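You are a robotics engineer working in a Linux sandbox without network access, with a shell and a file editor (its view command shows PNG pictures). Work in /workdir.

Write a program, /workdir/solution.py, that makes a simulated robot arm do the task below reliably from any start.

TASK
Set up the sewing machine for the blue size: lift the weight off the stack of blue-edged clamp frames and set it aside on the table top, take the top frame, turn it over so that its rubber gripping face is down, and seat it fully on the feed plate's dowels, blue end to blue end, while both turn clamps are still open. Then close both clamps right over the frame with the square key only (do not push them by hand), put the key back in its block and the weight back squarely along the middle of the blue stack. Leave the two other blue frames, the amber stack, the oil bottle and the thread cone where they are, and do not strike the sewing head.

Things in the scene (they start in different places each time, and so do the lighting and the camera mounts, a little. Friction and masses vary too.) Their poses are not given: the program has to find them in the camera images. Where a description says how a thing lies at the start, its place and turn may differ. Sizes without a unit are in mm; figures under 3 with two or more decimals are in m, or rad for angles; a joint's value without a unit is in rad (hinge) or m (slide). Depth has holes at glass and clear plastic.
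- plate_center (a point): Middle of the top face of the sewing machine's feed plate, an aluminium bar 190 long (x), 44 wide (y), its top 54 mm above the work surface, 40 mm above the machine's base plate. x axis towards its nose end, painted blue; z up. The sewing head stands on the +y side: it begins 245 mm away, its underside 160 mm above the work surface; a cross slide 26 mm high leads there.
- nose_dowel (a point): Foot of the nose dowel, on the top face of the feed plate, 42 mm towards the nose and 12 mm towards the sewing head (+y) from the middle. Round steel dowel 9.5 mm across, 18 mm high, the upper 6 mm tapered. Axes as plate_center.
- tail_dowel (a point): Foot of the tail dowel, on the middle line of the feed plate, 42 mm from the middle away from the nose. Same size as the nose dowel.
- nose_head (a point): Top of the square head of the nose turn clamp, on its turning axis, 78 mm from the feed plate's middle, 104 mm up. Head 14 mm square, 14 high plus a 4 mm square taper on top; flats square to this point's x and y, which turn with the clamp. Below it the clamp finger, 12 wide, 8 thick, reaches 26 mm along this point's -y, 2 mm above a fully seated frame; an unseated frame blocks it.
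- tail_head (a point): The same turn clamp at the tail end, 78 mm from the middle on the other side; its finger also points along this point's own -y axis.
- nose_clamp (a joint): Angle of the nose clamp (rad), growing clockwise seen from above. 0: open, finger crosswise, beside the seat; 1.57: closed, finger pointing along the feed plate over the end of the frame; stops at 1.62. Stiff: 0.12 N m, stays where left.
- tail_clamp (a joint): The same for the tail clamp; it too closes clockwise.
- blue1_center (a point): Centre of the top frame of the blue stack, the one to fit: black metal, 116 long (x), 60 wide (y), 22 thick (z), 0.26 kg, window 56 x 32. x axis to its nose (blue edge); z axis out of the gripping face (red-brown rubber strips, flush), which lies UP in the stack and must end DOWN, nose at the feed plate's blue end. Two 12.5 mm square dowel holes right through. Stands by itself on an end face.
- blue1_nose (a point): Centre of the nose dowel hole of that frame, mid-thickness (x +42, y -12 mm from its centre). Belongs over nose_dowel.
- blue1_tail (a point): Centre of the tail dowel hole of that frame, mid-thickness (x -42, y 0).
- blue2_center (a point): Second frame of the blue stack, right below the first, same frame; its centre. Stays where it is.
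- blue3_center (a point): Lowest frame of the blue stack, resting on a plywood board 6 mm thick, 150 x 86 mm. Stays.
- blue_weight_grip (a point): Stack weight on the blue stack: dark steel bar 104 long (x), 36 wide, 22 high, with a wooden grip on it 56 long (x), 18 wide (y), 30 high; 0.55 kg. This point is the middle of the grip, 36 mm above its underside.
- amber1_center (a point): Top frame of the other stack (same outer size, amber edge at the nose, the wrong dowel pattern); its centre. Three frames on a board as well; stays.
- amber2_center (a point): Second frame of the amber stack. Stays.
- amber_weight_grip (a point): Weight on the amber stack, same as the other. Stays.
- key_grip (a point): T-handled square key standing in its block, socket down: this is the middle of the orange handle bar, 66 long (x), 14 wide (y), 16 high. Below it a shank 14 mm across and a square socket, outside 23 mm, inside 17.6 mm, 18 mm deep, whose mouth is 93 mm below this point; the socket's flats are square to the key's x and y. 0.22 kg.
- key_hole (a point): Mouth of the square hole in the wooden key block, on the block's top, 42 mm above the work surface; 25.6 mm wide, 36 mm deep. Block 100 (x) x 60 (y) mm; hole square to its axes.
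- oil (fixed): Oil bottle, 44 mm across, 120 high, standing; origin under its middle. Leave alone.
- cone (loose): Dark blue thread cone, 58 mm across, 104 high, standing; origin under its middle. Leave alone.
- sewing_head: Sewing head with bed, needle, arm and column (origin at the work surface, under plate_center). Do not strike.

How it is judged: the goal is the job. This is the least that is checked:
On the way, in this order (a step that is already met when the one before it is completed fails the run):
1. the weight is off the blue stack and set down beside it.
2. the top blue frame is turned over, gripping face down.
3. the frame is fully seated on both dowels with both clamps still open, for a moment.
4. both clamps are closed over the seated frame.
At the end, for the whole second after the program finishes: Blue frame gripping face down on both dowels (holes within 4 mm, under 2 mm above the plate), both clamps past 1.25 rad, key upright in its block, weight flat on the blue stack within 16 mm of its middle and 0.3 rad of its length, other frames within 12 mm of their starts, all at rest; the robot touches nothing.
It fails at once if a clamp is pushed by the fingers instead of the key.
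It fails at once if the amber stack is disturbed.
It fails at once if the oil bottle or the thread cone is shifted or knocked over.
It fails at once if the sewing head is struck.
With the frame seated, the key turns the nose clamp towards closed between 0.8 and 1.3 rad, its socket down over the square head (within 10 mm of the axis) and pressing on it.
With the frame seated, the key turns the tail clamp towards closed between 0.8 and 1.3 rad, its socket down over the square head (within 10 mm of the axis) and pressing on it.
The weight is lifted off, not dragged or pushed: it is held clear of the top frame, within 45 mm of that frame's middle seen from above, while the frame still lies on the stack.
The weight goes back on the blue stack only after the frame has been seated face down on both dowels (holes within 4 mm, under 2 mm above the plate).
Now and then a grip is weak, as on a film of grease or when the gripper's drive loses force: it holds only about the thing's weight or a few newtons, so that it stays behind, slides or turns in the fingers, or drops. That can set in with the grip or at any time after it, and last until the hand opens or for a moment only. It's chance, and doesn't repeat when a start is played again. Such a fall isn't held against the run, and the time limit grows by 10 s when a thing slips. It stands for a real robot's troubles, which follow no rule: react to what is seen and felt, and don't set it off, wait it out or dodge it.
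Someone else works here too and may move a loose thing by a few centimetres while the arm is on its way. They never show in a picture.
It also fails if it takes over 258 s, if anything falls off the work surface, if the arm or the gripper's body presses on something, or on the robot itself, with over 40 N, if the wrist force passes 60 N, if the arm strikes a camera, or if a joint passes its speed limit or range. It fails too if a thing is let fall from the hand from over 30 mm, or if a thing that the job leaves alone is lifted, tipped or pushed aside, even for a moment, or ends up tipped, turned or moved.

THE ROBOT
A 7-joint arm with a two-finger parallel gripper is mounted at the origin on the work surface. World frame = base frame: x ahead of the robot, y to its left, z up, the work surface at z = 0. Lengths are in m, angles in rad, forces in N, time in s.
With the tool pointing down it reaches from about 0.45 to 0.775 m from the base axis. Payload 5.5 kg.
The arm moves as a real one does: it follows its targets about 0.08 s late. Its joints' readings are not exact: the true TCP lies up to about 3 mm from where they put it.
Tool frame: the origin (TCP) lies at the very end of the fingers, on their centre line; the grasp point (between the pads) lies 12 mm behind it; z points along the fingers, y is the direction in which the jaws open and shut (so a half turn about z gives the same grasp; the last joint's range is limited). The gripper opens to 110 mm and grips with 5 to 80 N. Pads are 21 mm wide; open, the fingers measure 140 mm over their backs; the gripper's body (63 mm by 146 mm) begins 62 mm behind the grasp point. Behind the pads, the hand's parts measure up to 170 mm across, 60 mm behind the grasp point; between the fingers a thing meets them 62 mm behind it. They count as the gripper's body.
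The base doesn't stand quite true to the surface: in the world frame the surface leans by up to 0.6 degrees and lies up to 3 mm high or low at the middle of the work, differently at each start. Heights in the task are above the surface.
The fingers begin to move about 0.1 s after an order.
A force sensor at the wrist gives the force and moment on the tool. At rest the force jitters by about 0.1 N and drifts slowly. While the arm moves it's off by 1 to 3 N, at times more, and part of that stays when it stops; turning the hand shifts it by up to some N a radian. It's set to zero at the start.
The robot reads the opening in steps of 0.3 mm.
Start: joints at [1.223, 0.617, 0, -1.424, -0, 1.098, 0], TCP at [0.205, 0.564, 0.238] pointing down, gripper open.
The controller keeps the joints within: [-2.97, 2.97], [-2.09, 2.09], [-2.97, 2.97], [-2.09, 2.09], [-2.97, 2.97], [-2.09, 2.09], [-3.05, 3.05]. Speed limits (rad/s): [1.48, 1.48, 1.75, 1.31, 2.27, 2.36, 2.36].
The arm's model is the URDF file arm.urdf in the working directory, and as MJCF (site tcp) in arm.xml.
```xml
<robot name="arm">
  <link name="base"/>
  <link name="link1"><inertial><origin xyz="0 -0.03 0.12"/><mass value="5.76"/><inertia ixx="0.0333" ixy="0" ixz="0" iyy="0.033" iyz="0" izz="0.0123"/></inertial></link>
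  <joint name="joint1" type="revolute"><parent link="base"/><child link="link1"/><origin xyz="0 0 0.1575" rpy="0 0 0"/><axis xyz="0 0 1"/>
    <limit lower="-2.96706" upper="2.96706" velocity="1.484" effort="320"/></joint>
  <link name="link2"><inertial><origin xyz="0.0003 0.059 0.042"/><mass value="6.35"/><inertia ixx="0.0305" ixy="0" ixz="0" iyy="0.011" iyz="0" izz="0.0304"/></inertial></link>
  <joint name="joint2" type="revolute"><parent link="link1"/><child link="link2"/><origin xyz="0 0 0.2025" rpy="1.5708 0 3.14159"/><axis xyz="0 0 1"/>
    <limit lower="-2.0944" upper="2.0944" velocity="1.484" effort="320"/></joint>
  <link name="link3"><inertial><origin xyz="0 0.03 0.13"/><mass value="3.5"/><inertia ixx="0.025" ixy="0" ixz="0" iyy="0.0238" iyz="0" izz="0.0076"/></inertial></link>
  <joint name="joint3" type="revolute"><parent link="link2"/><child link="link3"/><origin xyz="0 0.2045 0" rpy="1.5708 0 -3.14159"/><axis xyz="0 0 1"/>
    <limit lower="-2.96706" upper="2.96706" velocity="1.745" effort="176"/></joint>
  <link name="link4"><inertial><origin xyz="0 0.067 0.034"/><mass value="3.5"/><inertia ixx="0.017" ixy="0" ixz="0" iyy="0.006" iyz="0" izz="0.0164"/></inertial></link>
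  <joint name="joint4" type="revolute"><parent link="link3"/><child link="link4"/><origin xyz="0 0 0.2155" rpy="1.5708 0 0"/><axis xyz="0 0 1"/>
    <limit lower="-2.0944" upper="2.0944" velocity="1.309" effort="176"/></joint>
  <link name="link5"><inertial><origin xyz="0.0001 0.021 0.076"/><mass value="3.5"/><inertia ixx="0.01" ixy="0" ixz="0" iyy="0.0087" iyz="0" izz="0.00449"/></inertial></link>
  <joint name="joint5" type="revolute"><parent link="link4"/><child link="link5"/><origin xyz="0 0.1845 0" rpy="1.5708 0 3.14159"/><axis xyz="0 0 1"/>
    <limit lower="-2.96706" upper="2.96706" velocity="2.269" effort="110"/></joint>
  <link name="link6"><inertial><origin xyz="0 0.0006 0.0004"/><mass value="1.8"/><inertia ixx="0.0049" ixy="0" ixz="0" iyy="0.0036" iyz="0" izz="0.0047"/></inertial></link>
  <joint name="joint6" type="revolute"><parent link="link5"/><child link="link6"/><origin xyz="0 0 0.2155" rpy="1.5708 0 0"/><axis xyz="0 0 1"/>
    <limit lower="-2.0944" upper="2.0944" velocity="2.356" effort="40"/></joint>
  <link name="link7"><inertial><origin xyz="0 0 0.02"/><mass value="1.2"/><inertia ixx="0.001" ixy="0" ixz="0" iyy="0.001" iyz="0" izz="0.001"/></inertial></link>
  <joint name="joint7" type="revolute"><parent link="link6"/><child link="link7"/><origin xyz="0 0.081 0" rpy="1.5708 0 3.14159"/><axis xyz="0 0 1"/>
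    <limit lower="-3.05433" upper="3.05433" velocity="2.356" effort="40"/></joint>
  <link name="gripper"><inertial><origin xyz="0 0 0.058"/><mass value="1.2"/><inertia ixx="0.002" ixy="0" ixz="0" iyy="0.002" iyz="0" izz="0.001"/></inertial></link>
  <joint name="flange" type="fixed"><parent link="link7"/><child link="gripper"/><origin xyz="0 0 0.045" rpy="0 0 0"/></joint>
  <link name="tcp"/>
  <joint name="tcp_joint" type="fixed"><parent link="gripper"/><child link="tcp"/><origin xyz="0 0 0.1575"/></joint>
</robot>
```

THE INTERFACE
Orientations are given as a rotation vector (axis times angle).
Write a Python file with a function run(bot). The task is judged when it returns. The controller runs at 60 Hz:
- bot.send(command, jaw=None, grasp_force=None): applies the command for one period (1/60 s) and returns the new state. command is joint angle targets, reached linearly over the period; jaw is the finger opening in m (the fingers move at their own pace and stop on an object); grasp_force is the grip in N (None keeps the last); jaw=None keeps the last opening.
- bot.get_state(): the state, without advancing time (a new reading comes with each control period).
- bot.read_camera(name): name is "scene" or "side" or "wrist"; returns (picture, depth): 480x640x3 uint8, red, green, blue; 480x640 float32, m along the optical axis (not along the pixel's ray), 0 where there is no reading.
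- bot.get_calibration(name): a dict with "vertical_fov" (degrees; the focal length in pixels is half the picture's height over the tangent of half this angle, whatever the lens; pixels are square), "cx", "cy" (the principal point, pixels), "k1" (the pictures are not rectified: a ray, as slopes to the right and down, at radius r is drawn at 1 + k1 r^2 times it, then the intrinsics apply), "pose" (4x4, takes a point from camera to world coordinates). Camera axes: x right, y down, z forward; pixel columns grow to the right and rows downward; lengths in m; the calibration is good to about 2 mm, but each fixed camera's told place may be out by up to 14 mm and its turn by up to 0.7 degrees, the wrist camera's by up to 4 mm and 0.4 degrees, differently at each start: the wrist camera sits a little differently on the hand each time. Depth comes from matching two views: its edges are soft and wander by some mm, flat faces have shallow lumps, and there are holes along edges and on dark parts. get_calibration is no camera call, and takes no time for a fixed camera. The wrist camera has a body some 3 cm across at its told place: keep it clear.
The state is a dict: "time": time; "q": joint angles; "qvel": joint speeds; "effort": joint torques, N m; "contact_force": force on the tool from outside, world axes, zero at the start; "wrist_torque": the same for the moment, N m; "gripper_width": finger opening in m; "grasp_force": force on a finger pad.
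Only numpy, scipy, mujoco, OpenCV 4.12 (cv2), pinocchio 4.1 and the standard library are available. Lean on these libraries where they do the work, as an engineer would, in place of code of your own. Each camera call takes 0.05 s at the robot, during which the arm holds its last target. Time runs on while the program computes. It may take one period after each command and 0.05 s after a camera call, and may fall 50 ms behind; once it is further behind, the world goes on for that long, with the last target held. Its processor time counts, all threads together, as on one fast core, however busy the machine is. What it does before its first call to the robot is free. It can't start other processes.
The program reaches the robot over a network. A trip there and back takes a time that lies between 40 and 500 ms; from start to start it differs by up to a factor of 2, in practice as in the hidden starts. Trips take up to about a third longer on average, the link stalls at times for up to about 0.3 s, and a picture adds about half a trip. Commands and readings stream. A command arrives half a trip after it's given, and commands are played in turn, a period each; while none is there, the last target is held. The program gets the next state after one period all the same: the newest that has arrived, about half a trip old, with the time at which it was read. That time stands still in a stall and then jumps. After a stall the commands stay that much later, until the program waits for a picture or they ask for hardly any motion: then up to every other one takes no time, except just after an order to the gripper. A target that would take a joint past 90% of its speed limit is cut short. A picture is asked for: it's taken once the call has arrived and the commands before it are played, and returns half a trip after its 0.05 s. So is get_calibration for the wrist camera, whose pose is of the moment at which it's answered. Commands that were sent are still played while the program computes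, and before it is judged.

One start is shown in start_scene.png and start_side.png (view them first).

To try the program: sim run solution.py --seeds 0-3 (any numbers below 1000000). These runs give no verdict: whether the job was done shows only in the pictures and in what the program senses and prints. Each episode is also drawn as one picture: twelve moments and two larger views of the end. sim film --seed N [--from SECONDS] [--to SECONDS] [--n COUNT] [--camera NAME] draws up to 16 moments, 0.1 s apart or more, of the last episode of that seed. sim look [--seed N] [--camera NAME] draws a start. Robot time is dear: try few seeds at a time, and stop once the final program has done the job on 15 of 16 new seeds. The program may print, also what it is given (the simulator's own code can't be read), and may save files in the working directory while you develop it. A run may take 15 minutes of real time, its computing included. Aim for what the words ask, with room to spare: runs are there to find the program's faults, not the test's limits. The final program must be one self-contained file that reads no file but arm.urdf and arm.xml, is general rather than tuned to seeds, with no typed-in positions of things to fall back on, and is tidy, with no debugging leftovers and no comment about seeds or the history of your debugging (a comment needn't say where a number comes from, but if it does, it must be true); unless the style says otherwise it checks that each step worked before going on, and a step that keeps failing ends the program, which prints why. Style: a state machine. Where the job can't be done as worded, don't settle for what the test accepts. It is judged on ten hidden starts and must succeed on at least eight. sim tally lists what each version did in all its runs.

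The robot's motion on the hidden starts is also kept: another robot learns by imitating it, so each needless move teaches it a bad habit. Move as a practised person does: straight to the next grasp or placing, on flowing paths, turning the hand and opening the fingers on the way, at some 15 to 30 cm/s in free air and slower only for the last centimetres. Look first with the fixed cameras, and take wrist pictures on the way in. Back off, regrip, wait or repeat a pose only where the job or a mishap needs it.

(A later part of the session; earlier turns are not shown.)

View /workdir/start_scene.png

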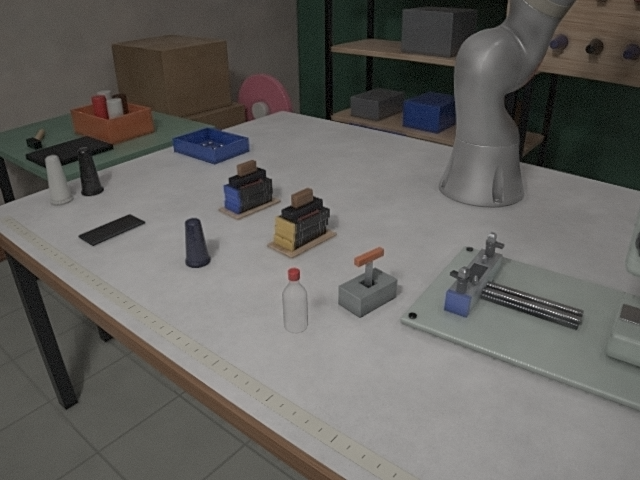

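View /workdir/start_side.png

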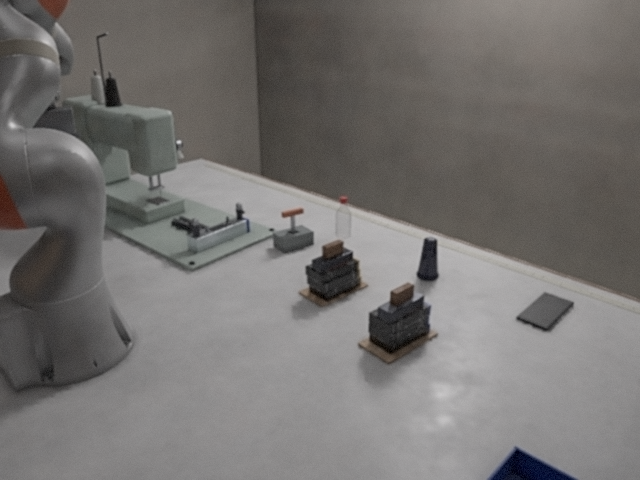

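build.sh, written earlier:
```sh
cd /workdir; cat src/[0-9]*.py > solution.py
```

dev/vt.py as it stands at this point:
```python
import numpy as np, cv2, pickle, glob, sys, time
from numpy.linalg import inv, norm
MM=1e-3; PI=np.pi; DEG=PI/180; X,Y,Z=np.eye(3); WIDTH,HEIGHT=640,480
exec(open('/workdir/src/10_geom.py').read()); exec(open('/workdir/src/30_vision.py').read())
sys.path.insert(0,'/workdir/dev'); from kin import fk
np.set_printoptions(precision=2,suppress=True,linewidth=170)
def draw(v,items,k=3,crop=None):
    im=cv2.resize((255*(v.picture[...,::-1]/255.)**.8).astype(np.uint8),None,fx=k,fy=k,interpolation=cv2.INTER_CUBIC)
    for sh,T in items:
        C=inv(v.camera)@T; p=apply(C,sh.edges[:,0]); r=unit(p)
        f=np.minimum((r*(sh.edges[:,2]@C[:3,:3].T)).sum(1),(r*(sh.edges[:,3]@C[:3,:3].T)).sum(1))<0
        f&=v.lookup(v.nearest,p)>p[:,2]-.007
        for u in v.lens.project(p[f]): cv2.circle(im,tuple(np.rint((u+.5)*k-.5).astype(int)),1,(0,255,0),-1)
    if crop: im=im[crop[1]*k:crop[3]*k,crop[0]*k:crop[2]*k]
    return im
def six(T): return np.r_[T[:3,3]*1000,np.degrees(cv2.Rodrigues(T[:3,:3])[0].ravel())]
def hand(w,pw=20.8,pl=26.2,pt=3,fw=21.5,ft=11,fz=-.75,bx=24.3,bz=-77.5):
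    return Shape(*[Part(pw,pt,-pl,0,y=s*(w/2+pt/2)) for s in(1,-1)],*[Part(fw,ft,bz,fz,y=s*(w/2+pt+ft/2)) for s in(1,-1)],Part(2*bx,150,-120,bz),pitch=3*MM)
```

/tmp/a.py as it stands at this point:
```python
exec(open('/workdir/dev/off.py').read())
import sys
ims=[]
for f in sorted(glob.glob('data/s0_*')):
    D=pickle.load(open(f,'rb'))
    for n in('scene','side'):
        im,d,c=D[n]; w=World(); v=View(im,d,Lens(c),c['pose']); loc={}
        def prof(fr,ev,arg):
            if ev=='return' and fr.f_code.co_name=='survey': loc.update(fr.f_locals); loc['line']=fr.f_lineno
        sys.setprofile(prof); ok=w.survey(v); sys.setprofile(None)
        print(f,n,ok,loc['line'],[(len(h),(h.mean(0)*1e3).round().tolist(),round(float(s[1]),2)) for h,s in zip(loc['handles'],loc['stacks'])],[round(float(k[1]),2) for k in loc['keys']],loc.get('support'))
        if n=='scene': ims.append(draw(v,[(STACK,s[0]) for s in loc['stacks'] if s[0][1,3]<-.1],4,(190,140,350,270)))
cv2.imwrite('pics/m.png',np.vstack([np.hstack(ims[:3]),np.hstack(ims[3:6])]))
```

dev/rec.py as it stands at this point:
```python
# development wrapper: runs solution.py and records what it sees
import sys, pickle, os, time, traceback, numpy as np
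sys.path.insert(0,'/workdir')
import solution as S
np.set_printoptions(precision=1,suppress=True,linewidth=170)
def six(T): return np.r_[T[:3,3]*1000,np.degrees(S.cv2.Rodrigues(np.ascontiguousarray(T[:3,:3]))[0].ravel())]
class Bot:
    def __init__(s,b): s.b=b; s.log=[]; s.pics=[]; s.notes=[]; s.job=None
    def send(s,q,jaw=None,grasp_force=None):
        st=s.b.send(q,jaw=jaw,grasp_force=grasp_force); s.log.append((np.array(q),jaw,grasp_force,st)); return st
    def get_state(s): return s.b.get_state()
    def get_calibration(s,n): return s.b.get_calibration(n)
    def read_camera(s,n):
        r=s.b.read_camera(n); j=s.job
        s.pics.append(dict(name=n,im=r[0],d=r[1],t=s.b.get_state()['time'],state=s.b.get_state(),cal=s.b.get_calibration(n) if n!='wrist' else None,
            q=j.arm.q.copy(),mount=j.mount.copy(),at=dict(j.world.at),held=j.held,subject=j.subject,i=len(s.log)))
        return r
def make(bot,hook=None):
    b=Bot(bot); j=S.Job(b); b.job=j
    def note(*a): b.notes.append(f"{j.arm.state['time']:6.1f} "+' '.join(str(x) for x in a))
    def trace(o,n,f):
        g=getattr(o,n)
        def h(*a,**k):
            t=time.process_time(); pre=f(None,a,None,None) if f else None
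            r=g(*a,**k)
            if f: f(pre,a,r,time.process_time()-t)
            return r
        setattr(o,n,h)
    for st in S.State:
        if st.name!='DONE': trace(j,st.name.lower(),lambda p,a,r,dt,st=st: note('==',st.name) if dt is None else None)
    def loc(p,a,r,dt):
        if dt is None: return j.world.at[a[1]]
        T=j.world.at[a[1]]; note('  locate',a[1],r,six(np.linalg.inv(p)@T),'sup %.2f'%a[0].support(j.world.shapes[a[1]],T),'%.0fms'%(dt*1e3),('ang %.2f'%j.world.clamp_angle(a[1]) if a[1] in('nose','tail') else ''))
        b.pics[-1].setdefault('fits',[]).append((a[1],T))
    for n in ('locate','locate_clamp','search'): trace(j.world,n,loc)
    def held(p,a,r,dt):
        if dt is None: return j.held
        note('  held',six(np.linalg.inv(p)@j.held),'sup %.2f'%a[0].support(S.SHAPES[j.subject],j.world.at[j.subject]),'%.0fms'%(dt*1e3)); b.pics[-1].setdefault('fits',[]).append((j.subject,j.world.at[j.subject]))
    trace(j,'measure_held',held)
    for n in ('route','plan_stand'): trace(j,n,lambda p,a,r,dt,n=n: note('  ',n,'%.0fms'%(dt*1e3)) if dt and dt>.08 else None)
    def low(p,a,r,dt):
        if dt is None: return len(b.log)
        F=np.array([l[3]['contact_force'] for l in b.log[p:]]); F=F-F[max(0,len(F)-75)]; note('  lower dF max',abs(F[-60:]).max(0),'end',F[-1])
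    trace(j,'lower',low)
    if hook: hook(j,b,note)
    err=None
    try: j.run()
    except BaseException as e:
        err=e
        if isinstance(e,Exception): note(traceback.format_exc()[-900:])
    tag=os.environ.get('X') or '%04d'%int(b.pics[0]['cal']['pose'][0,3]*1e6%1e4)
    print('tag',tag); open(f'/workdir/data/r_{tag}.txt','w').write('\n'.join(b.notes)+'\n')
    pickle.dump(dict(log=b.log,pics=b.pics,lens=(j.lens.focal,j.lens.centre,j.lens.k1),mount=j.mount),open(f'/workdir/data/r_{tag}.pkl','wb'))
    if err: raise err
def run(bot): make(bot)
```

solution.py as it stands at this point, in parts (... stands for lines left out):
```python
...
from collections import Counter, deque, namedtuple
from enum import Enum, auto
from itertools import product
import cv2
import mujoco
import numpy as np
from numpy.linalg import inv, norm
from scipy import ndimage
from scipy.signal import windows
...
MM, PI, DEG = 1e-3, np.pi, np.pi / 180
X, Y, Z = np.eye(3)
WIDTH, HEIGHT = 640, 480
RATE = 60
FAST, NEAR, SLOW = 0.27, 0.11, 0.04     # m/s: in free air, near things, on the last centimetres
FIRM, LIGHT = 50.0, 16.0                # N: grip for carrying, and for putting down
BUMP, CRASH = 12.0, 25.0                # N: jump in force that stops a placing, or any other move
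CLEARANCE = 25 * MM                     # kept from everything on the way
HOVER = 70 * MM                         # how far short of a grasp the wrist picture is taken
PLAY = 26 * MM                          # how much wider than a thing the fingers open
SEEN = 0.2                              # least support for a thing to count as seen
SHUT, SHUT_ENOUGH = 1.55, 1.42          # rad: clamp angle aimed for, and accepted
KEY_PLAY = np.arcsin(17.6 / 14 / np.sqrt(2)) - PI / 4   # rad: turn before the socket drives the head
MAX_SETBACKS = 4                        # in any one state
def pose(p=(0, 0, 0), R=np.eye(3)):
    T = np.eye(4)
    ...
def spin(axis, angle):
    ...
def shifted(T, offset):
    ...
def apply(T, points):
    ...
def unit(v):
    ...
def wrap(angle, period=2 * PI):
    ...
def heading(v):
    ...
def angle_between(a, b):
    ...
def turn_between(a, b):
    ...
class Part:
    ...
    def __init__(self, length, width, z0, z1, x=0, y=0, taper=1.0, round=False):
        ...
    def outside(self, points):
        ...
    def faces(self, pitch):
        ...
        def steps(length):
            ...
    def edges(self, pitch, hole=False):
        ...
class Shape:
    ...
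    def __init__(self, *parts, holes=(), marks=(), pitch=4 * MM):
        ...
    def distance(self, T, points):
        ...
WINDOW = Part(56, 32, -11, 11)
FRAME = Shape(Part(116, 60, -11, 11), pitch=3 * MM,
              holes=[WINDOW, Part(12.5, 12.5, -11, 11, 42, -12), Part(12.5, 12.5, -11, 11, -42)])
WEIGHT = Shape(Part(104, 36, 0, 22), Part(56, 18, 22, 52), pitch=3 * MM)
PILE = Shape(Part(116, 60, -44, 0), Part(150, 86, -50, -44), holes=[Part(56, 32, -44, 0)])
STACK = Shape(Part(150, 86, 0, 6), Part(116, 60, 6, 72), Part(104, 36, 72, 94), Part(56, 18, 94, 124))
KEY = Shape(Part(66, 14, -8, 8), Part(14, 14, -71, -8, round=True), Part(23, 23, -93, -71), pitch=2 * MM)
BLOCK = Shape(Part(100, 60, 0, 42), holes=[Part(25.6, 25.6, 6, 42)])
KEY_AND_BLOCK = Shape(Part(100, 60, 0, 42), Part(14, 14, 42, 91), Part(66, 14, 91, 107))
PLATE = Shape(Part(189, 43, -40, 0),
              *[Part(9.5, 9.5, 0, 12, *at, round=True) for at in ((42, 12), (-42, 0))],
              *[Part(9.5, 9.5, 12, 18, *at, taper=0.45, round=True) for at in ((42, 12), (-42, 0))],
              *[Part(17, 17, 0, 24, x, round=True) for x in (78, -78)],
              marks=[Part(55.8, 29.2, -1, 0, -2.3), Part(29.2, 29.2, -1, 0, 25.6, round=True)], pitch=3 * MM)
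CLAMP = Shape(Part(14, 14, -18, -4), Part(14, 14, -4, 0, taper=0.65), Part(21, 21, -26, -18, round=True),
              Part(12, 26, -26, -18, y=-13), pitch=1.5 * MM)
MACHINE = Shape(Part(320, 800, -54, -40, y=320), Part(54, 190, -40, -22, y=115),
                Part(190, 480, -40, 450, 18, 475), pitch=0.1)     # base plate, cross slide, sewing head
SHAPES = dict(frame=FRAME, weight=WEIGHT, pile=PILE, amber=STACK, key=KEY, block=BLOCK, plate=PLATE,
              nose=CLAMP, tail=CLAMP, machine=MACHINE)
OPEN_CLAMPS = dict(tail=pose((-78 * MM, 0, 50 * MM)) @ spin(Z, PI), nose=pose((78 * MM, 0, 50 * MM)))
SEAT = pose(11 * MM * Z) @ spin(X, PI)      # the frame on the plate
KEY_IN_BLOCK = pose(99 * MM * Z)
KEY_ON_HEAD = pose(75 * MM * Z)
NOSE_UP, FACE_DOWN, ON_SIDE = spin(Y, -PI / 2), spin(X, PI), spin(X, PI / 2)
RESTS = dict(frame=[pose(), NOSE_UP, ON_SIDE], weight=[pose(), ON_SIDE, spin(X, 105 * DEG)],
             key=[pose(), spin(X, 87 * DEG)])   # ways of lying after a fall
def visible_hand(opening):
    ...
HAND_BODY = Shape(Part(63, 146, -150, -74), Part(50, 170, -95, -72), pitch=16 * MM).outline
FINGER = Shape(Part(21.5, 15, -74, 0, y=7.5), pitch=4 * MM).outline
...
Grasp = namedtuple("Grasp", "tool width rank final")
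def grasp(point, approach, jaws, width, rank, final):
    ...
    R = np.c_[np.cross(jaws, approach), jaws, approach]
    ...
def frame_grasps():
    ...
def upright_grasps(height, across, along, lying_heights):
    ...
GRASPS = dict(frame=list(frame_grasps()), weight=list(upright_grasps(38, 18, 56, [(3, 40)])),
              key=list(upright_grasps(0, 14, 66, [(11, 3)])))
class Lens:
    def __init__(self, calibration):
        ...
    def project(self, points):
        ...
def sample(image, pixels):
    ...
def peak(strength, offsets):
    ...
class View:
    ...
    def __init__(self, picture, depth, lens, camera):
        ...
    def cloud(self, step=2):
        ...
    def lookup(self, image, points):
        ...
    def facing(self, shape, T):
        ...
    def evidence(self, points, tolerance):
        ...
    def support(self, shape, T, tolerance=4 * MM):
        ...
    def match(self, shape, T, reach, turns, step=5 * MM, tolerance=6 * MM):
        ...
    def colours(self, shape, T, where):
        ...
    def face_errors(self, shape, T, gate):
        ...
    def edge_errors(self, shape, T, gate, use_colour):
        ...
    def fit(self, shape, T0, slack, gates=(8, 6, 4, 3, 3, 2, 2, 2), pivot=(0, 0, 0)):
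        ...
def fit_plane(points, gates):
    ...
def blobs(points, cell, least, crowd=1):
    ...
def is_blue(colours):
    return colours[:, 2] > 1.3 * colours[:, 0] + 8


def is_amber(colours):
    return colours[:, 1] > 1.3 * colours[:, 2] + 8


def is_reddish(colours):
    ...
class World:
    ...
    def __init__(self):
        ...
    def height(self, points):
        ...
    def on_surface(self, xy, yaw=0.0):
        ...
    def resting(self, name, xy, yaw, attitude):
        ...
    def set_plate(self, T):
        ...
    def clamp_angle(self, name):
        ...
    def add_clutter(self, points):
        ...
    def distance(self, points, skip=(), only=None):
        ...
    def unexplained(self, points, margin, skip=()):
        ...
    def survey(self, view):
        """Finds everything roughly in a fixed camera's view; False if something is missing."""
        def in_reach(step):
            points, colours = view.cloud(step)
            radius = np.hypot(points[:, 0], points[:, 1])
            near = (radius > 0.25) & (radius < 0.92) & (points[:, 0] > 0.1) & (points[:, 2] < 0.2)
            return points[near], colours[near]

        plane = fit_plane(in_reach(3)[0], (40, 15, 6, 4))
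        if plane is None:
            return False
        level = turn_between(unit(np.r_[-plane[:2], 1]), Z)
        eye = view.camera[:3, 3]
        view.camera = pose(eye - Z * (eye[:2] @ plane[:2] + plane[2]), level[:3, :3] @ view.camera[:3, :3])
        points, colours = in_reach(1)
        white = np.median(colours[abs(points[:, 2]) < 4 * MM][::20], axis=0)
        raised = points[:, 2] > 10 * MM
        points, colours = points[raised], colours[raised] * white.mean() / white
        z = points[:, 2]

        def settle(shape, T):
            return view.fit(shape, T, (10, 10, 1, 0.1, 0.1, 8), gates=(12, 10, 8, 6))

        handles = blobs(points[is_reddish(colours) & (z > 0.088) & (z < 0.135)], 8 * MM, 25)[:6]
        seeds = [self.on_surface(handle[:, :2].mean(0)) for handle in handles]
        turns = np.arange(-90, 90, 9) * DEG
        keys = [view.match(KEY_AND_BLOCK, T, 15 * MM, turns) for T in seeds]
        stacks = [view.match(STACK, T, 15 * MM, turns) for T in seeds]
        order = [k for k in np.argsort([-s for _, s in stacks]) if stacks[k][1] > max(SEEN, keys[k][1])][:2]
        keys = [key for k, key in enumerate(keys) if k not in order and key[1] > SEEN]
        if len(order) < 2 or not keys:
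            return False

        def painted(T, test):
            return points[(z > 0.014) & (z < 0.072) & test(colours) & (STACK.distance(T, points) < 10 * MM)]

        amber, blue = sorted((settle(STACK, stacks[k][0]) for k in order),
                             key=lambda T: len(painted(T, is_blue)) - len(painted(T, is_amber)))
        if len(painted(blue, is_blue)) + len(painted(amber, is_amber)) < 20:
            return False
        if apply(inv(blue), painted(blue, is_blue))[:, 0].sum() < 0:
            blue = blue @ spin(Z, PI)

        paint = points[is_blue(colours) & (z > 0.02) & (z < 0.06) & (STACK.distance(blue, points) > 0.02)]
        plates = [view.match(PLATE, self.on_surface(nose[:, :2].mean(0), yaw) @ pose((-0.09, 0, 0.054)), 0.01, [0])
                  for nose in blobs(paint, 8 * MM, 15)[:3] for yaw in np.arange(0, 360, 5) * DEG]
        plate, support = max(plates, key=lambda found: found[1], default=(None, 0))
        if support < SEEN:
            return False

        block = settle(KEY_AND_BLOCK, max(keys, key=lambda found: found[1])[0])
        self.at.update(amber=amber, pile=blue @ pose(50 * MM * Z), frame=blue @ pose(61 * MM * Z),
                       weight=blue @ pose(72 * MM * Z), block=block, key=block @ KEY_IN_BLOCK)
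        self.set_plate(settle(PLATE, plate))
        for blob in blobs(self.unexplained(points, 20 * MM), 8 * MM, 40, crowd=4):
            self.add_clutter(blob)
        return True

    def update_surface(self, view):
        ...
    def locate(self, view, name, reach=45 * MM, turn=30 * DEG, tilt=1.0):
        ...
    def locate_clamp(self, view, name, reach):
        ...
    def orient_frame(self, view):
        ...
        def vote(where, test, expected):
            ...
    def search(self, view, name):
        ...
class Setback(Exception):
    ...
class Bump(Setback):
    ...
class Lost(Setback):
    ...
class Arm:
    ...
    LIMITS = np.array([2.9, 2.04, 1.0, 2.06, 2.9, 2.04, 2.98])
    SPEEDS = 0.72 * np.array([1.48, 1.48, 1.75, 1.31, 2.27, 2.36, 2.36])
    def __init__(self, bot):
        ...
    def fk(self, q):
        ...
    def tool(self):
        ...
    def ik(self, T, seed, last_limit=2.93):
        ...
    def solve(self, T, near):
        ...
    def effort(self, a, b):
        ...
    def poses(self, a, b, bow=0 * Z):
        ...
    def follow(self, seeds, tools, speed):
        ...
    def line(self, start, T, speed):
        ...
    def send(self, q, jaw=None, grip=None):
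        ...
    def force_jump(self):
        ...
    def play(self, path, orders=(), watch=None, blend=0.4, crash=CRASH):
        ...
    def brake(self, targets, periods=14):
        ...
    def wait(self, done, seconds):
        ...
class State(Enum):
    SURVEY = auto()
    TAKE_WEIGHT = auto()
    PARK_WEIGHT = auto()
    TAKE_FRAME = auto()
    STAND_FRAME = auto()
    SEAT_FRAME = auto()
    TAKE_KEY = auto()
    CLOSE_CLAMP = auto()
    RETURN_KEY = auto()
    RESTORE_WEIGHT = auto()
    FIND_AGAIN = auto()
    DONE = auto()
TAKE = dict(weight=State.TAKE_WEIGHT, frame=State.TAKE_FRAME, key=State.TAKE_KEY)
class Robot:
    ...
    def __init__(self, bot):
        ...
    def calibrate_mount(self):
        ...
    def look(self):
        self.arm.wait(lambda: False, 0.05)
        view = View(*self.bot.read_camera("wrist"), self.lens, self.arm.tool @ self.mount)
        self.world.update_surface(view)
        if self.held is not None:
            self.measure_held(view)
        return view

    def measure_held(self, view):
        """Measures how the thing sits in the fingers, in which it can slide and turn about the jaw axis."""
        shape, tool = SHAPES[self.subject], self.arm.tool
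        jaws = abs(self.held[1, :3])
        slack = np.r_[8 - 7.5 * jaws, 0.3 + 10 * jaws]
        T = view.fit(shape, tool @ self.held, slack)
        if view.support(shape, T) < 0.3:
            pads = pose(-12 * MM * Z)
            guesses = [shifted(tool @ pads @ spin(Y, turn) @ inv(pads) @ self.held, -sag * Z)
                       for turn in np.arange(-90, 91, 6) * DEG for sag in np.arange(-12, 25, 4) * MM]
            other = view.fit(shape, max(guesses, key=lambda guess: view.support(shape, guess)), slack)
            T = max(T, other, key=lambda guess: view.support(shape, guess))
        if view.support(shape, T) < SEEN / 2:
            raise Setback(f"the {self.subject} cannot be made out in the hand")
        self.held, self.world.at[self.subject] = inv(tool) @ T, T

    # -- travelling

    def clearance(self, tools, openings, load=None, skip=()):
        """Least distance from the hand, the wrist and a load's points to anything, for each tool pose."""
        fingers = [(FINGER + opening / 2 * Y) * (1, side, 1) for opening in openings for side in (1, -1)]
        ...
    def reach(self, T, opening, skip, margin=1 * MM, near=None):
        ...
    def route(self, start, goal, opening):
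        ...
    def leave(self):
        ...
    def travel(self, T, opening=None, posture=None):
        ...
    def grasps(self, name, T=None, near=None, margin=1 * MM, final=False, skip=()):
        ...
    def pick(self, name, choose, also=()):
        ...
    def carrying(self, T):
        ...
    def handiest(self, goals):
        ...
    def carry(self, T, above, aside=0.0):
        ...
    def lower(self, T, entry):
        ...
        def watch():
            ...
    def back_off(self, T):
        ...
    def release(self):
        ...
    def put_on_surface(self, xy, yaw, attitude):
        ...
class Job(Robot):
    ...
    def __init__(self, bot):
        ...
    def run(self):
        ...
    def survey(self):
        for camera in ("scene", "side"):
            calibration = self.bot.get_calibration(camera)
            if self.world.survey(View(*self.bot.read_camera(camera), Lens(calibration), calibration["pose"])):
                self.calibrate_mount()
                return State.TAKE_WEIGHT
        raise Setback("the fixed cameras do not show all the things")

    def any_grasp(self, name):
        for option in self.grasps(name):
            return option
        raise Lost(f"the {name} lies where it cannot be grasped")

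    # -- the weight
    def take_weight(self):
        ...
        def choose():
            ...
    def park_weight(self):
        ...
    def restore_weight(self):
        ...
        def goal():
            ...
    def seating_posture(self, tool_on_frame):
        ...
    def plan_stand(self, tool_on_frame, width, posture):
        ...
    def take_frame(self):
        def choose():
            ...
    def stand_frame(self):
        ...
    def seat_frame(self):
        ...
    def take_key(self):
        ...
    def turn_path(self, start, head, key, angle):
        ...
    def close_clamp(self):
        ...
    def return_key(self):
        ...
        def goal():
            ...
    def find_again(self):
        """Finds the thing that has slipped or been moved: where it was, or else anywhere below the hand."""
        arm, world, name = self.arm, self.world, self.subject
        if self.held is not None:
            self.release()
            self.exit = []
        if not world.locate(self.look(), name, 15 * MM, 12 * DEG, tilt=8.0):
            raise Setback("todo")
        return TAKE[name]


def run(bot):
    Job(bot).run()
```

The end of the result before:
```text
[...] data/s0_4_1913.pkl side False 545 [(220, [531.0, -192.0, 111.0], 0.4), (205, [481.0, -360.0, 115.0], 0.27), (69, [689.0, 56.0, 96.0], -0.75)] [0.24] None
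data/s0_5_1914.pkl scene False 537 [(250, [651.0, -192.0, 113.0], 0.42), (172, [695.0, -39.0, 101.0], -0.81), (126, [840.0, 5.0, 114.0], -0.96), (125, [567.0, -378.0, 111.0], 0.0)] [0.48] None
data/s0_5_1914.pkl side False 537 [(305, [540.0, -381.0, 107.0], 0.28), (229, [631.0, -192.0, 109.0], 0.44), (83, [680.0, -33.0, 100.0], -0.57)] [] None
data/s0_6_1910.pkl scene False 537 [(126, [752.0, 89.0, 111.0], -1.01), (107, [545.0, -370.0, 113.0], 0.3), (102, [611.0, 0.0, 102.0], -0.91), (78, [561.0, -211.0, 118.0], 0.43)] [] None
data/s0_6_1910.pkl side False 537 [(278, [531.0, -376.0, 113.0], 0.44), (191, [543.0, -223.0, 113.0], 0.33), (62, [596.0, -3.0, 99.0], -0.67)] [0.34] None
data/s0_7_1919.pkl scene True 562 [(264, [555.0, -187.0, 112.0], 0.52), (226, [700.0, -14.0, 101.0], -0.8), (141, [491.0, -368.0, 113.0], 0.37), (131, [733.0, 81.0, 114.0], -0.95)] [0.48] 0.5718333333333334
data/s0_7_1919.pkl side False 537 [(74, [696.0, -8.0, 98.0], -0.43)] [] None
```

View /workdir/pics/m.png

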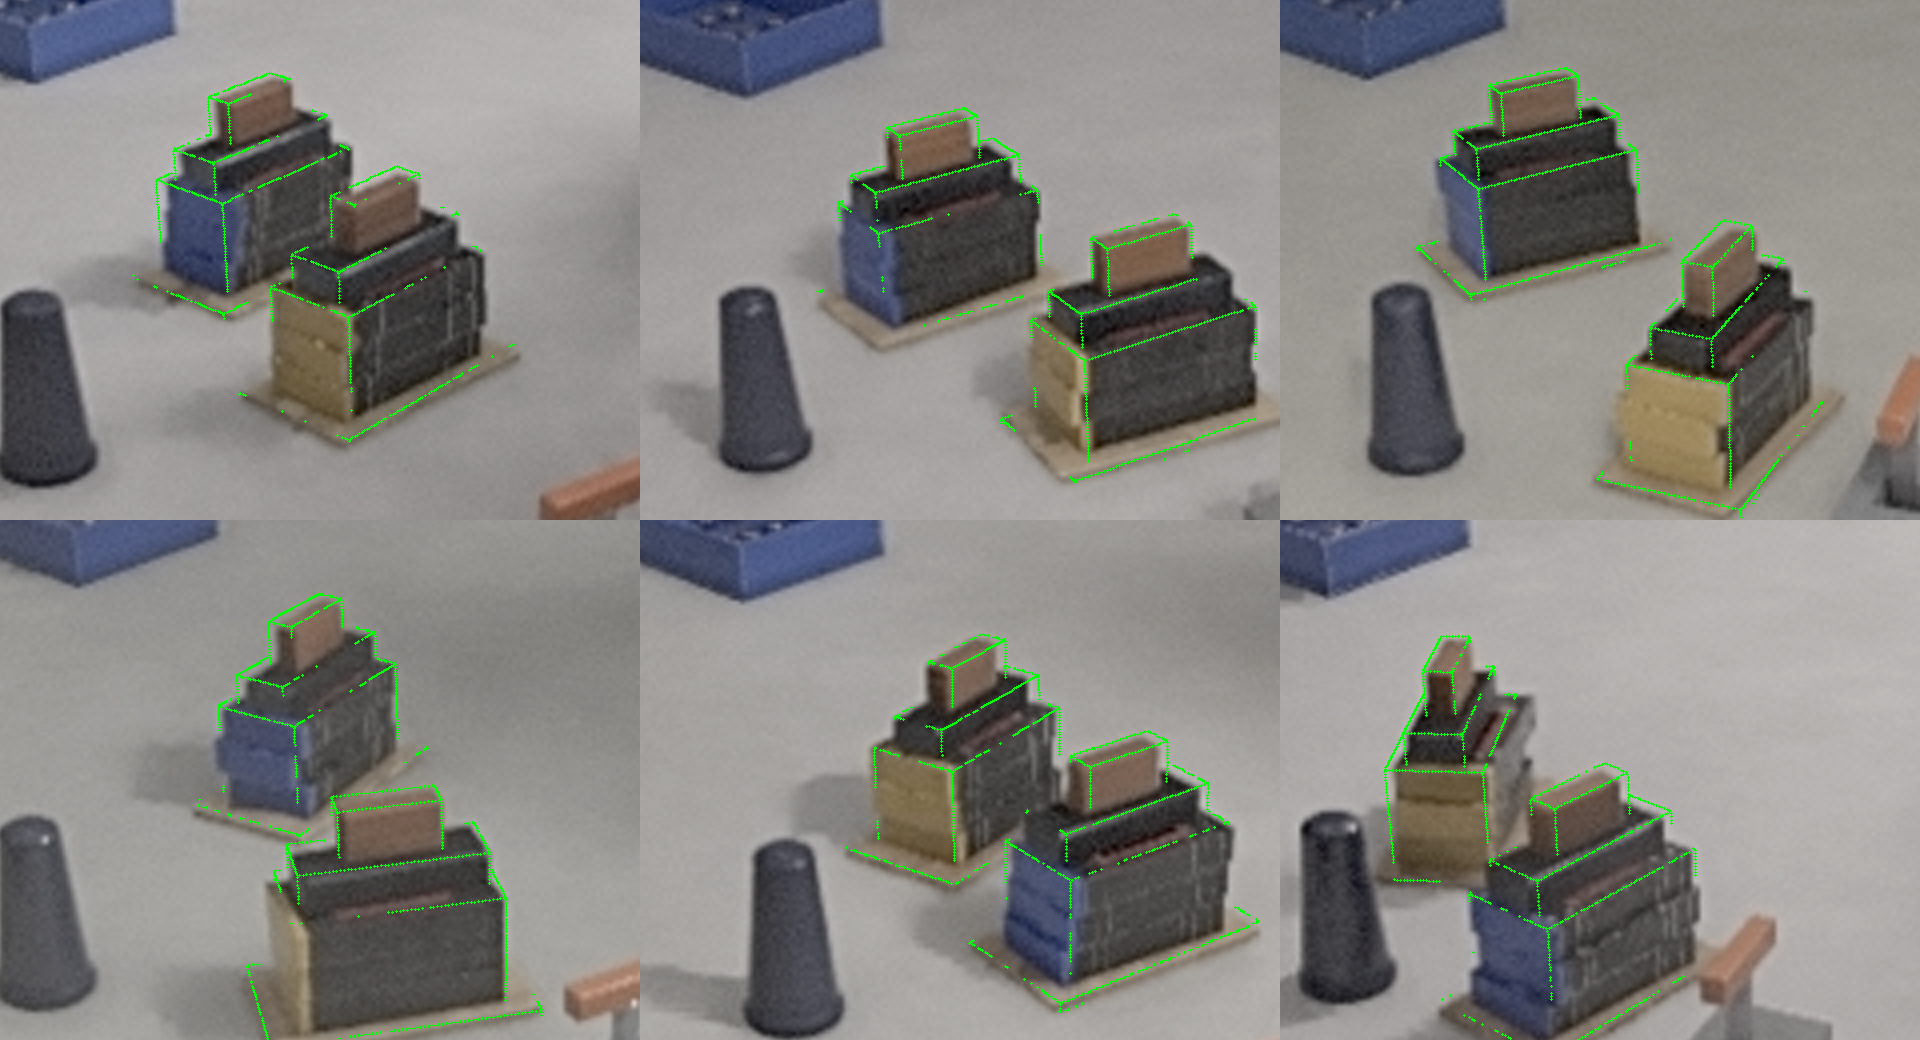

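```bash
cd /workdir; cat > dev/ed.py <<'E'
p='/workdir/src/'
def sub(f,a,b):
    import glob
    f=glob.glob(p+f+'*')[0]; s=open(f).read(); assert s.count(a)==1,(f,s.count(a),a); open(f,'w').write(s.replace(a,b))
def between(f,a,b,new):
    import glob
    f=glob.glob(p+f+'*')[0]; s=open(f).read(); i=s.index(a); j=s.index(b,i); open(f,'w').write(s[:i]+new+s[j:])
E
python3 - <<'E'
exec(open('/workdir/dev/ed.py').read())
between('40','        handles = blobs(','        def painted','''        def match(shape, T, turns):
            return view.match(shape, T, 15 * MM, turns, step=7.5 * MM, tolerance=13 * MM)

        handles = blobs(points[(colours[:, 0] > 1.07 * colours[:, 1]) & (z > 0.088) & (z < 0.135)], 8 * MM, 30)
        seeds = [self.on_surface(handle[:, :2].mean(0)) for handle in handles[:8]]
        turns = np.arange(-90, 90, 9) * DEG
        stacks = [match(STACK, T, turns) for T in seeds]
        order = [k for k in np.argsort([-support for _, support in stacks])[:2] if stacks[k][1] > 0]
        keys = [match(KEY_AND_BLOCK, T, turns) for k, T in enumerate(seeds) if k not in order]
        block, support = max(keys, key=lambda found: found[1], default=(None, 0))
        if len(order) < 2 or support < SEEN:
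            return False

''')
sub('40','view.match(PLATE, self.on_surface(nose[:, :2].mean(0), yaw) @ pose((-0.09, 0, 0.054)), 0.01, [0])','match(PLATE, self.on_surface(nose[:, :2].mean(0), yaw) @ pose((-0.09, 0, 0.054)), [0])')
sub('40','settle(KEY_AND_BLOCK, max(keys, key=lambda found: found[1])[0])','settle(KEY_AND_BLOCK, block)')
between('60','        for camera in ("scene"','    def any_grasp','''        calibration = self.bot.get_calibration("scene")
        if not self.world.survey(View(*self.bot.read_camera("scene"), Lens(calibration), calibration["pose"])):
            raise Setback("the scene camera does not show all the things")
        self.calibrate_mount()
        return State.TAKE_WEIGHT

''')
between('60','        if self.held is not None:\n            self.release()\n            self.exit = []','def run(bot)','''        if self.held is not None:
            self.release()
            self.exit = []
        if name in world.at:
            view = self.look()
            if world.locate(view, name, 15 * MM, 12 * DEG, tilt=8.0) and view.support(SHAPES[name], world.at[name]) > 0.35:
                return TAKE[name]
            del world.at[name]
            self.exit = self.exit or [shifted(arm.tool, 30 * MM * Z)]
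        here = arm.tool
        xy = unit(here[:2, 3]) * np.clip(norm(here[:2, 3]), 0.46, 0.66)
        for height in (0.21, 0.33):
            overview = pose(np.r_[xy, height]) @ spin(Z, heading(xy)) @ spin(X, PI)
            if norm(here[:2, 3]) > 0.52:
                overview = overview @ spin(Z, PI)
            self.travel(overview, 0.1)
            view = self.look()
            for other in {"pile", "amber", "block", "plate"}:
                world.locate(view, other, 25 * MM, 6 * DEG)
            if world.search(view, name):
                return TAKE[name]
        raise Setback(f"the {name} is nowhere to be seen")


''')
E
bash dev/build.sh; cat > /tmp/s.py <<'E'
exec(open('/workdir/dev/off.py').read())
for f in sorted(glob.glob('data/s0_*')):
    D=pickle.load(open(f,'rb'))
    im,d,c=D['scene']; w=World(); t=time.time(); v=View(im,d,Lens(c),c['pose']); ok=w.survey(v); print(f,ok,round(time.time()-t,2),end='')
    if ok: print('   ',*[f"{k} {T[:2,3]*1e3} {heading(T[:,0])/DEG:.0f}"+f" s{v.support(w.shapes[k],T,.013):.2f}" for k,T in w.at.items() if k in('pile','amber','block','plate')],len(w.clutter),sep=' | ')
E
OMP_NUM_THREADS=1 python3 /tmp/s.py
```

```text
data/s0_0_1331.pkl True 0.62    | amber [ 538.5 -228.4] -5 s0.68 | pile [ 466.5 -394.4] -1 s0.49 | block [688.4  42.4] -16 s0.87 | plate [574.5 205.1] 6 s0.77 | 4
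data/s0_1_1334.pkl True 0.54    | amber [ 534.  -168.3] -23 s0.68 | pile [ 490.8 -380. ] -17 s0.65 | block [590.   20.4] -20 s0.69 | plate [521.7 234.6] -6 s0.77 | 4
data/s0_2_1335.pkl True 0.51    | amber [ 581.8 -164.1] 13 s0.71 | pile [ 471.1 -420.6] -21 s0.64 | block [614.5 -10.8] 24 s0.68 | plate [457.6 211. ] 1 s0.74 | 4
data/s0_3_1330.pkl True 0.54    | amber [ 620.6 -156.4] -31 s0.64 | pile [ 457.7 -376.4] 13 s0.59 | block [652.2  27.7] -19 s0.81 | plate [583.5 221.7] -6 s0.80 | 4
data/s0_4_1913.pkl True 0.55    | amber [ 504.6 -357.6] 11 s0.55 | pile [ 550.2 -189.6] -10 s0.66 | block [703.4  50.2] -19 s0.90 | plate [590.4 236.3] -2 s0.81 | 4
data/s0_5_1914.pkl True 0.54    | amber [ 559.2 -385.7] 34 s0.39 | pile [ 643.9 -193.9] -1 s0.65 | block [691.6 -43.2] 16 s0.79 | plate [500.8 243.9] -1 s0.79 | 4
data/s0_6_1910.pkl False 0.28data/s0_7_1919.pkl True 0.46    | amber [ 545.6 -190.5] -18 s0.70 | pile [ 483.9 -374.3] 6 s0.57 | block [697.6 -17.8] -3 s0.82 | plate [534.  221.1] -4 s0.85 | 4
```

```bash
cd /workdir; cat > /tmp/a.py <<'E'
exec(open('/workdir/dev/off.py').read())
D=pickle.load(open(glob.glob('data/s0_6*')[0],'rb'))
im,d,c=D['scene']; w=World(); v=View(im,d,Lens(c),c['pose']); loc={}
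def prof(fr,ev,arg):
    if ev=='return' and fr.f_code.co_name=='survey': loc.update(fr.f_locals); loc['line']=fr.f_lineno
sys.setprofile(prof); ok=w.survey(v); sys.setprofile(None)
print(loc['line'],[(len(h),(h.mean(0)*1e3).round().tolist(),round(float(s[1]),2)) for h,s in zip(loc['handles'],loc['stacks'])],[(six(k[0]),round(float(k[1]),2)) for k in loc['keys']],loc.get('support'))
q=cv2.applyColorMap(np.clip((d-.8)/.4*255,0,255).astype(np.uint8),cv2.COLORMAP_TURBO); q[d==0]=0
cv2.imwrite('pics/m.png',np.hstack([draw(v,[(KEY_AND_BLOCK,s[0]) for s in loc['keys']],4,(290,200,430,340)),cv2.resize(q[200:340,290:430],None,fx=4,fy=4)]))
E
OMP_NUM_THREADS=1 python3 /tmp/a.py
```

View /workdir/pics/m.png

```text
548 [(270, [559.0, -214.0, 111.0], 0.76), (204, [544.0, -369.0, 107.0], 0.56), (133, [752.0, 89.0, 110.0], -0.46), (105, [611.0, 0.0, 102.0], -0.58)] [(array([736.7,  81.4,   0. ,   0. ,   0. ,  27. ]), -0.47), (array([603.7,   0.3,   0. ,   0. ,   0. ,  27. ]), 0.47)] 0.4663709443529486
```

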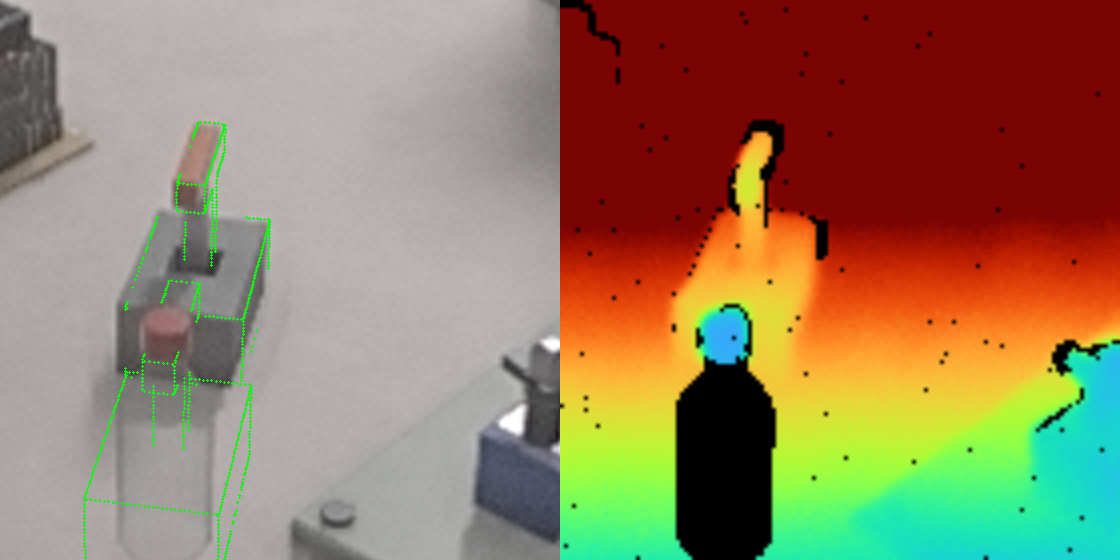

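```bash
cd /workdir; python3 - <<'E'
exec(open('/workdir/dev/ed.py').read())
sub('30','> 1.3 * colours[:, 0] + 8','> 1.15 * colours[:, 0] + 4')
sub('30','> 1.3 * colours[:, 2] + 8','> 1.15 * colours[:, 2] + 4')
E
bash dev/build.sh; OMP_NUM_THREADS=1 python3 /tmp/s.py; sim run dev/rec.py --seeds 1; cat data/r_*.txt
```

```text
data/s0_0_1331.pkl True 0.49    | amber [ 538.5 -228.4] -5 s0.68 | pile [ 466.5 -394.4] -1 s0.49 | block [688.4  42.4] -16 s0.87 | plate [574.5 205. ] 6 s0.77 | 4
data/s0_1_1334.pkl True 0.54    | amber [ 534.  -168.3] -23 s0.68 | pile [ 490.8 -380. ] -17 s0.65 | block [590.   20.4] -20 s0.69 | plate [521.7 234.6] -6 s0.77 | 4
data/s0_2_1335.pkl True 0.53    | amber [ 581.8 -164.1] 13 s0.71 | pile [ 471.1 -420.6] -21 s0.64 | block [614.5 -10.8] 24 s0.68 | plate [457.7 211. ] 1 s0.74 | 4
data/s0_3_1330.pkl True 0.47    | amber [ 620.6 -156.4] -31 s0.64 | pile [ 457.7 -376.4] 13 s0.59 | block [652.2  27.7] -19 s0.81 | plate [583.5 221.7] -6 s0.81 | 4
data/s0_4_1913.pkl True 0.47    | amber [ 504.6 -357.6] 11 s0.55 | pile [ 550.2 -189.6] -10 s0.66 | block [703.4  50.2] -19 s0.90 | plate [590.4 236.3] -2 s0.81 | 4
data/s0_5_1914.pkl True 0.44    | amber [ 559.2 -385.7] 34 s0.39 | pile [ 643.9 -193.9] -1 s0.65 | block [691.6 -43.2] 16 s0.79 | plate [500.8 243.9] -1 s0.80 | 4
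data/s0_6_1910.pkl True 0.43    | amber [ 550.8 -220.5] -3 s0.67 | pile [ 541.8 -372.6] -14 s0.51 | block [604.8  -2.8] 25 s0.50 | plate [568.6 227.9] -5 s0.81 | 4
data/s0_7_1919.pkl True 0.43    | amber [ 545.6 -190.5] -18 s0.70 | pile [ 483.9 -374.3] 6 s0.57 | block [697.6 -17.8] -3 s0.82 | plate [534. 221.] -4 s0.85 | 4
seed 1: ran (18.77 s, 1.25 s of it while the program computed)
  peaks (forces smoothed over 0.04 s; joint_speed as a share of its limit): {'wrist_N': 8.91, 'joint_speed': 0.72}
  printed:
    17.1 s, TAKE_FRAME: there is no free path
    17.1 s, TAKE_FRAME: there is no free path
    17.1 s, TAKE_FRAME: there is no free path
    17.1 s, TAKE_FRAME: there is no free path
    17.1 s, TAKE_FRAME: there is no free path
    Giving up: TAKE_FRAME keeps failing.
    tag 8181
seed 1 drawn, picture: /workdir/pics/film_12_1.png
1 run
   0.0 == SURVEY
   0.0 == TAKE_WEIGHT
   5.1   locate frame True [-9.2  6.3  1.2 -0.1  0.4  2.3] sup 0.45 36ms 
   5.1   locate pile True [-7.3  5.9  1.1 -0.   0.5 -0.1] sup 0.21 40ms 
   5.1   locate amber True [-9.4  5.8 -0.6 -0.4  0.6  0.7] sup 0.46 44ms 
   5.1   locate weight True [-6.   6.3  0.7 -0.7  1.2 -2.9] sup 0.70 40ms 
   6.9 == PARK_WEIGHT
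   8.3   held [ 1.1  0.1  0.2 -0.1 -1.   0. ] sup 0.59 16ms
   9.4   lower dF max [0.7 0.7 2. ] end [-0.  -0.  -0.7]
   9.7 == TAKE_FRAME
   9.7    plan_stand 600ms
  11.7   locate frame True [-0.3  0.7 -0.5 -0.   0.   0. ] sup 0.96 76ms 
  13.4 == STAND_FRAME
  15.7   held [-0.1  0.1 -0.1 -0.1  0.1 -0. ] sup 0.61 28ms
  16.9   lower dF max [0.6 0.5 2. ] end [ 0.3  0.1 -0.5]
  17.1 == TAKE_FRAME
  17.1 == TAKE_FRAME
  17.1 == TAKE_FRAME
  17.1 == TAKE_FRAME
  17.1 == TAKE_FRAME
```

View /workdir/pics/film_12_1.png

```bash
cd /workdir; cat >> dev/off.py <<'E'
def load(tag):
    D=pickle.load(open(f'/workdir/data/r_{tag}.pkl','rb')); f,c,k=D['lens']
    D['cal']=dict(vertical_fov=2*np.degrees(np.arctan(240/f)),cx=c[0],cy=c[1],k1=k); D['L']=Lens(D['cal']); return D
class Fake:
    def __init__(s,D,i): s.D=D; s.q=D['log'][i][0]; s.st=dict(D['log'][i][3],q=s.q); s.sent=[]
    def get_state(s): return s.st
    def get_calibration(s,n): return dict(s.D['cal'],pose=Arm(s).tool@s.D['mount'])
    def send(s,q,jaw=None,grasp_force=None): s.sent.append(q); return s.st
def job(D,k,i=None):
    p=D['pics'][k]; j=Job(Fake(D,min(p['i'],len(D['log'])-1) if i is None else i)); s=D['pics'][0]
    j.world.survey(View(s['im'],s['d'],Lens(s['cal']),s['cal']['pose'])); j.world.at.update({k:v for k,v in p['at'].items() if k in j.world.shapes}); j.held=p['held']; j.subject=p['subject']
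    v=View(p['im'],p['d'],D['L'],j.arm.fk(p['q'])@D['mount']); j.world.update_surface(v); return j,v
def sheet(D,ks,cols=3,k=1):
    a=Arm(Fake(D,0)); ims=[]
    for i in ks:
        p=D['pics'][i]; v=View(p['im'],p['d'],D['L'],a.fk(p['q'])@D['mount']); im=draw(v,[(SHAPES[n],T) for n,T in p.get('fits',[])],k)
        cv2.putText(im,f"{i} t={p['t']:.1f}",(5,im.shape[0]-8),0,.7,(0,255,255),2); ims.append(im)
    while len(ims)%cols: ims.append(ims[0]*0)
    cv2.imwrite('/workdir/pics/m.png',np.vstack([np.hstack(ims[i:i+cols]) for i in range(0,len(ims),cols)]))
E
cat > /tmp/a.py <<'E'
exec(open('/workdir/dev/off.py').read())
D=load('8181'); j,v=job(D,-1,-1); a=j.arm; w=j.world
print(a.q/DEG,six(a.tool)); w.at['frame']=a.tool@j.held; j.held=None; print({k:six(T)[:3] for k,T in w.at.items()})
j.exit=[a.tool@pose(-.045*Z)]; _,s=j.leave()
g,q=next(j.grasps('frame',final=True)); print(q/DEG,g.rank); goal=a.ik(w.at['frame']@g.tool@pose(-HOVER*Z),q)
for bow in (0*Z,.045*Z,.08*Z,.13*Z):
    seeds,tools=a.poses(s,goal,bow); print(bow*1e3,j.clearance(tools,[.086])*1e3, norm(tools[:, :3, 3] - 0.2835 * tools[:, :3, 2] - 0.36 * Z, axis=1).min(),a.follow(seeds,tools,.2) is None)
E
python3 /tmp/a.py
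```

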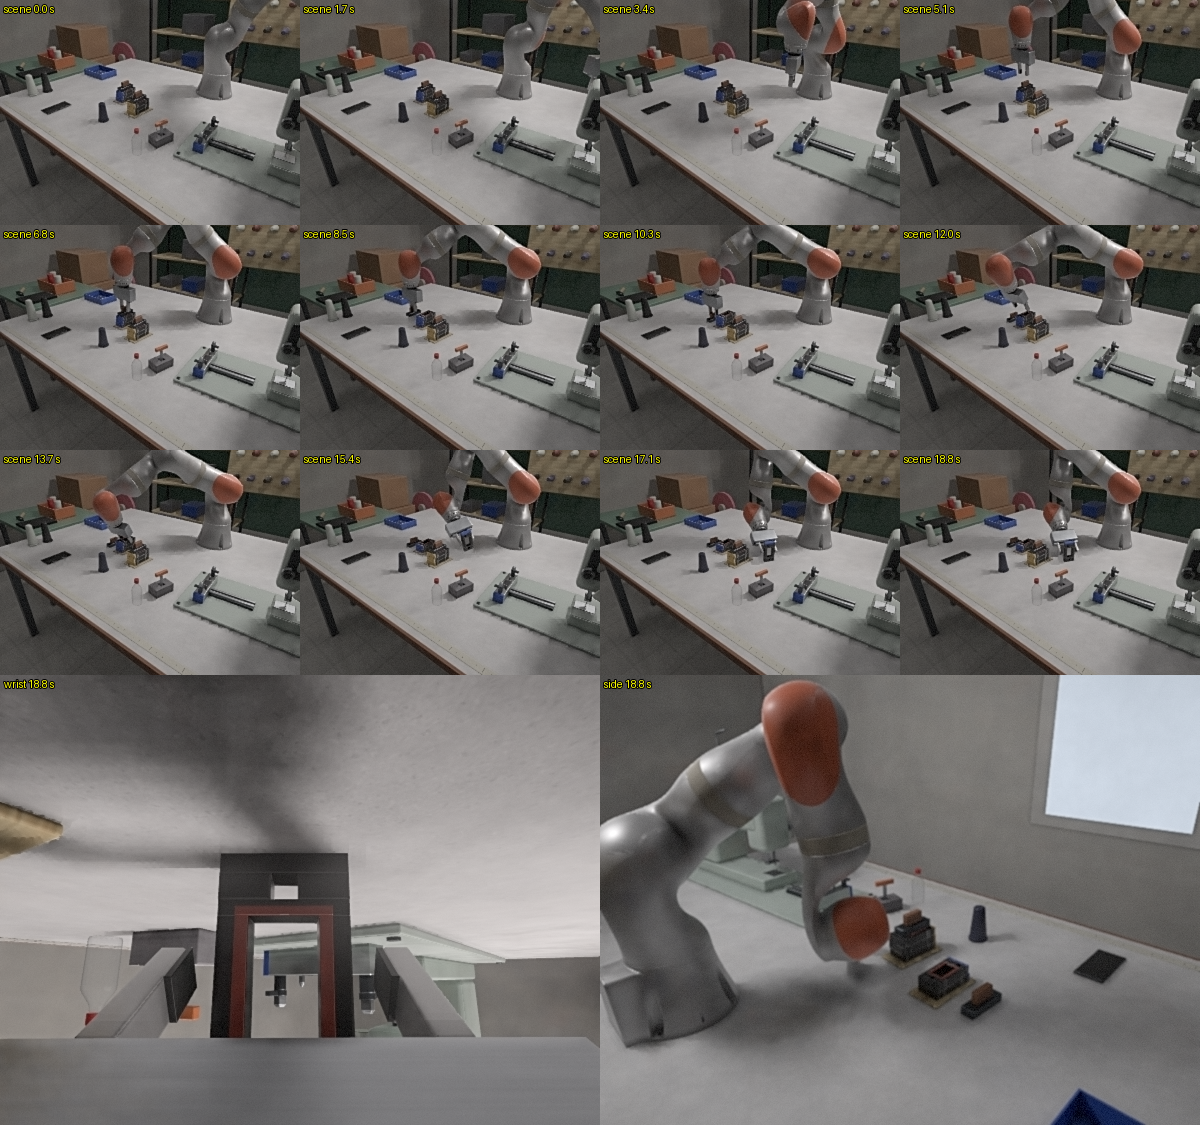

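```text
[ -46.8   56.4    0.  -115.3   71.6   61.9    9.2] [ 411.5  -91.4   52.8 -119.7  -65.   -68.4]
{'amber': array([ 529.5, -222.6,    0.3]), 'pile': array([ 459.6, -389.2,   51.6]), 'frame': array([409.7, -94.2,  58.9]), 'weight': array([ 459.6, -499.2,    2.4]), 'block': array([689.2,  41.7,  -0.6]), 'key': array([689.3,  41.6,  98.4]), 'tail': array([497.6, 198.2, 103.6]), 'nose': array([652.9, 212.6, 103.6]), 'plate': array([575.2, 205.4,  53.6]), 'machine': array([575.2, 205.4,  53.6]), 'clutter 0': array([ 729.8, -301.7,    0. ]), 'clutter 1': array([ 274.5, -784.4,    0. ]), 'clutter 2': array([814.2,   8.5,   0. ]), 'clutter 3': array([ 189.9, -860.4,    0. ])}
[ 11.4  63.    0.  -90.4 -39.   80.3 -19.1] 0
[0. 0. 0.] [ 23.2  11.6   6.4   0.7   3.4 -10.1 -21.  -15.8  10.3   8.9   0.5   0.    0.    4.4  16.3  29.6  42.9] 0.44129627454198733 False
[ 0.  0. 45.] [23.2 11.6  6.3  0.7  6.1 12.8 -7.8  0.8 18.8  9.3  0.8  0.   1.   4.3 16.2 29.5 42.9] 0.44129627454198733 False
[ 0.  0. 80.] [23.2 11.6  7.2  9.  16.6 29.8 23.5 32.6 34.5 30.4 25.4 19.3 12.5 13.5 17.4 29.4 42.9] 0.44129627454198733 False
[  0.   0. 130.] [23.2 13.1 11.9 20.6 38.2 55.4 63.3 68.3 77.8 81.  80.4 76.9 69.7 60.5 50.2 37.3 28.6 27.2 31.5 42.9] 0.44129627454198733 False
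```

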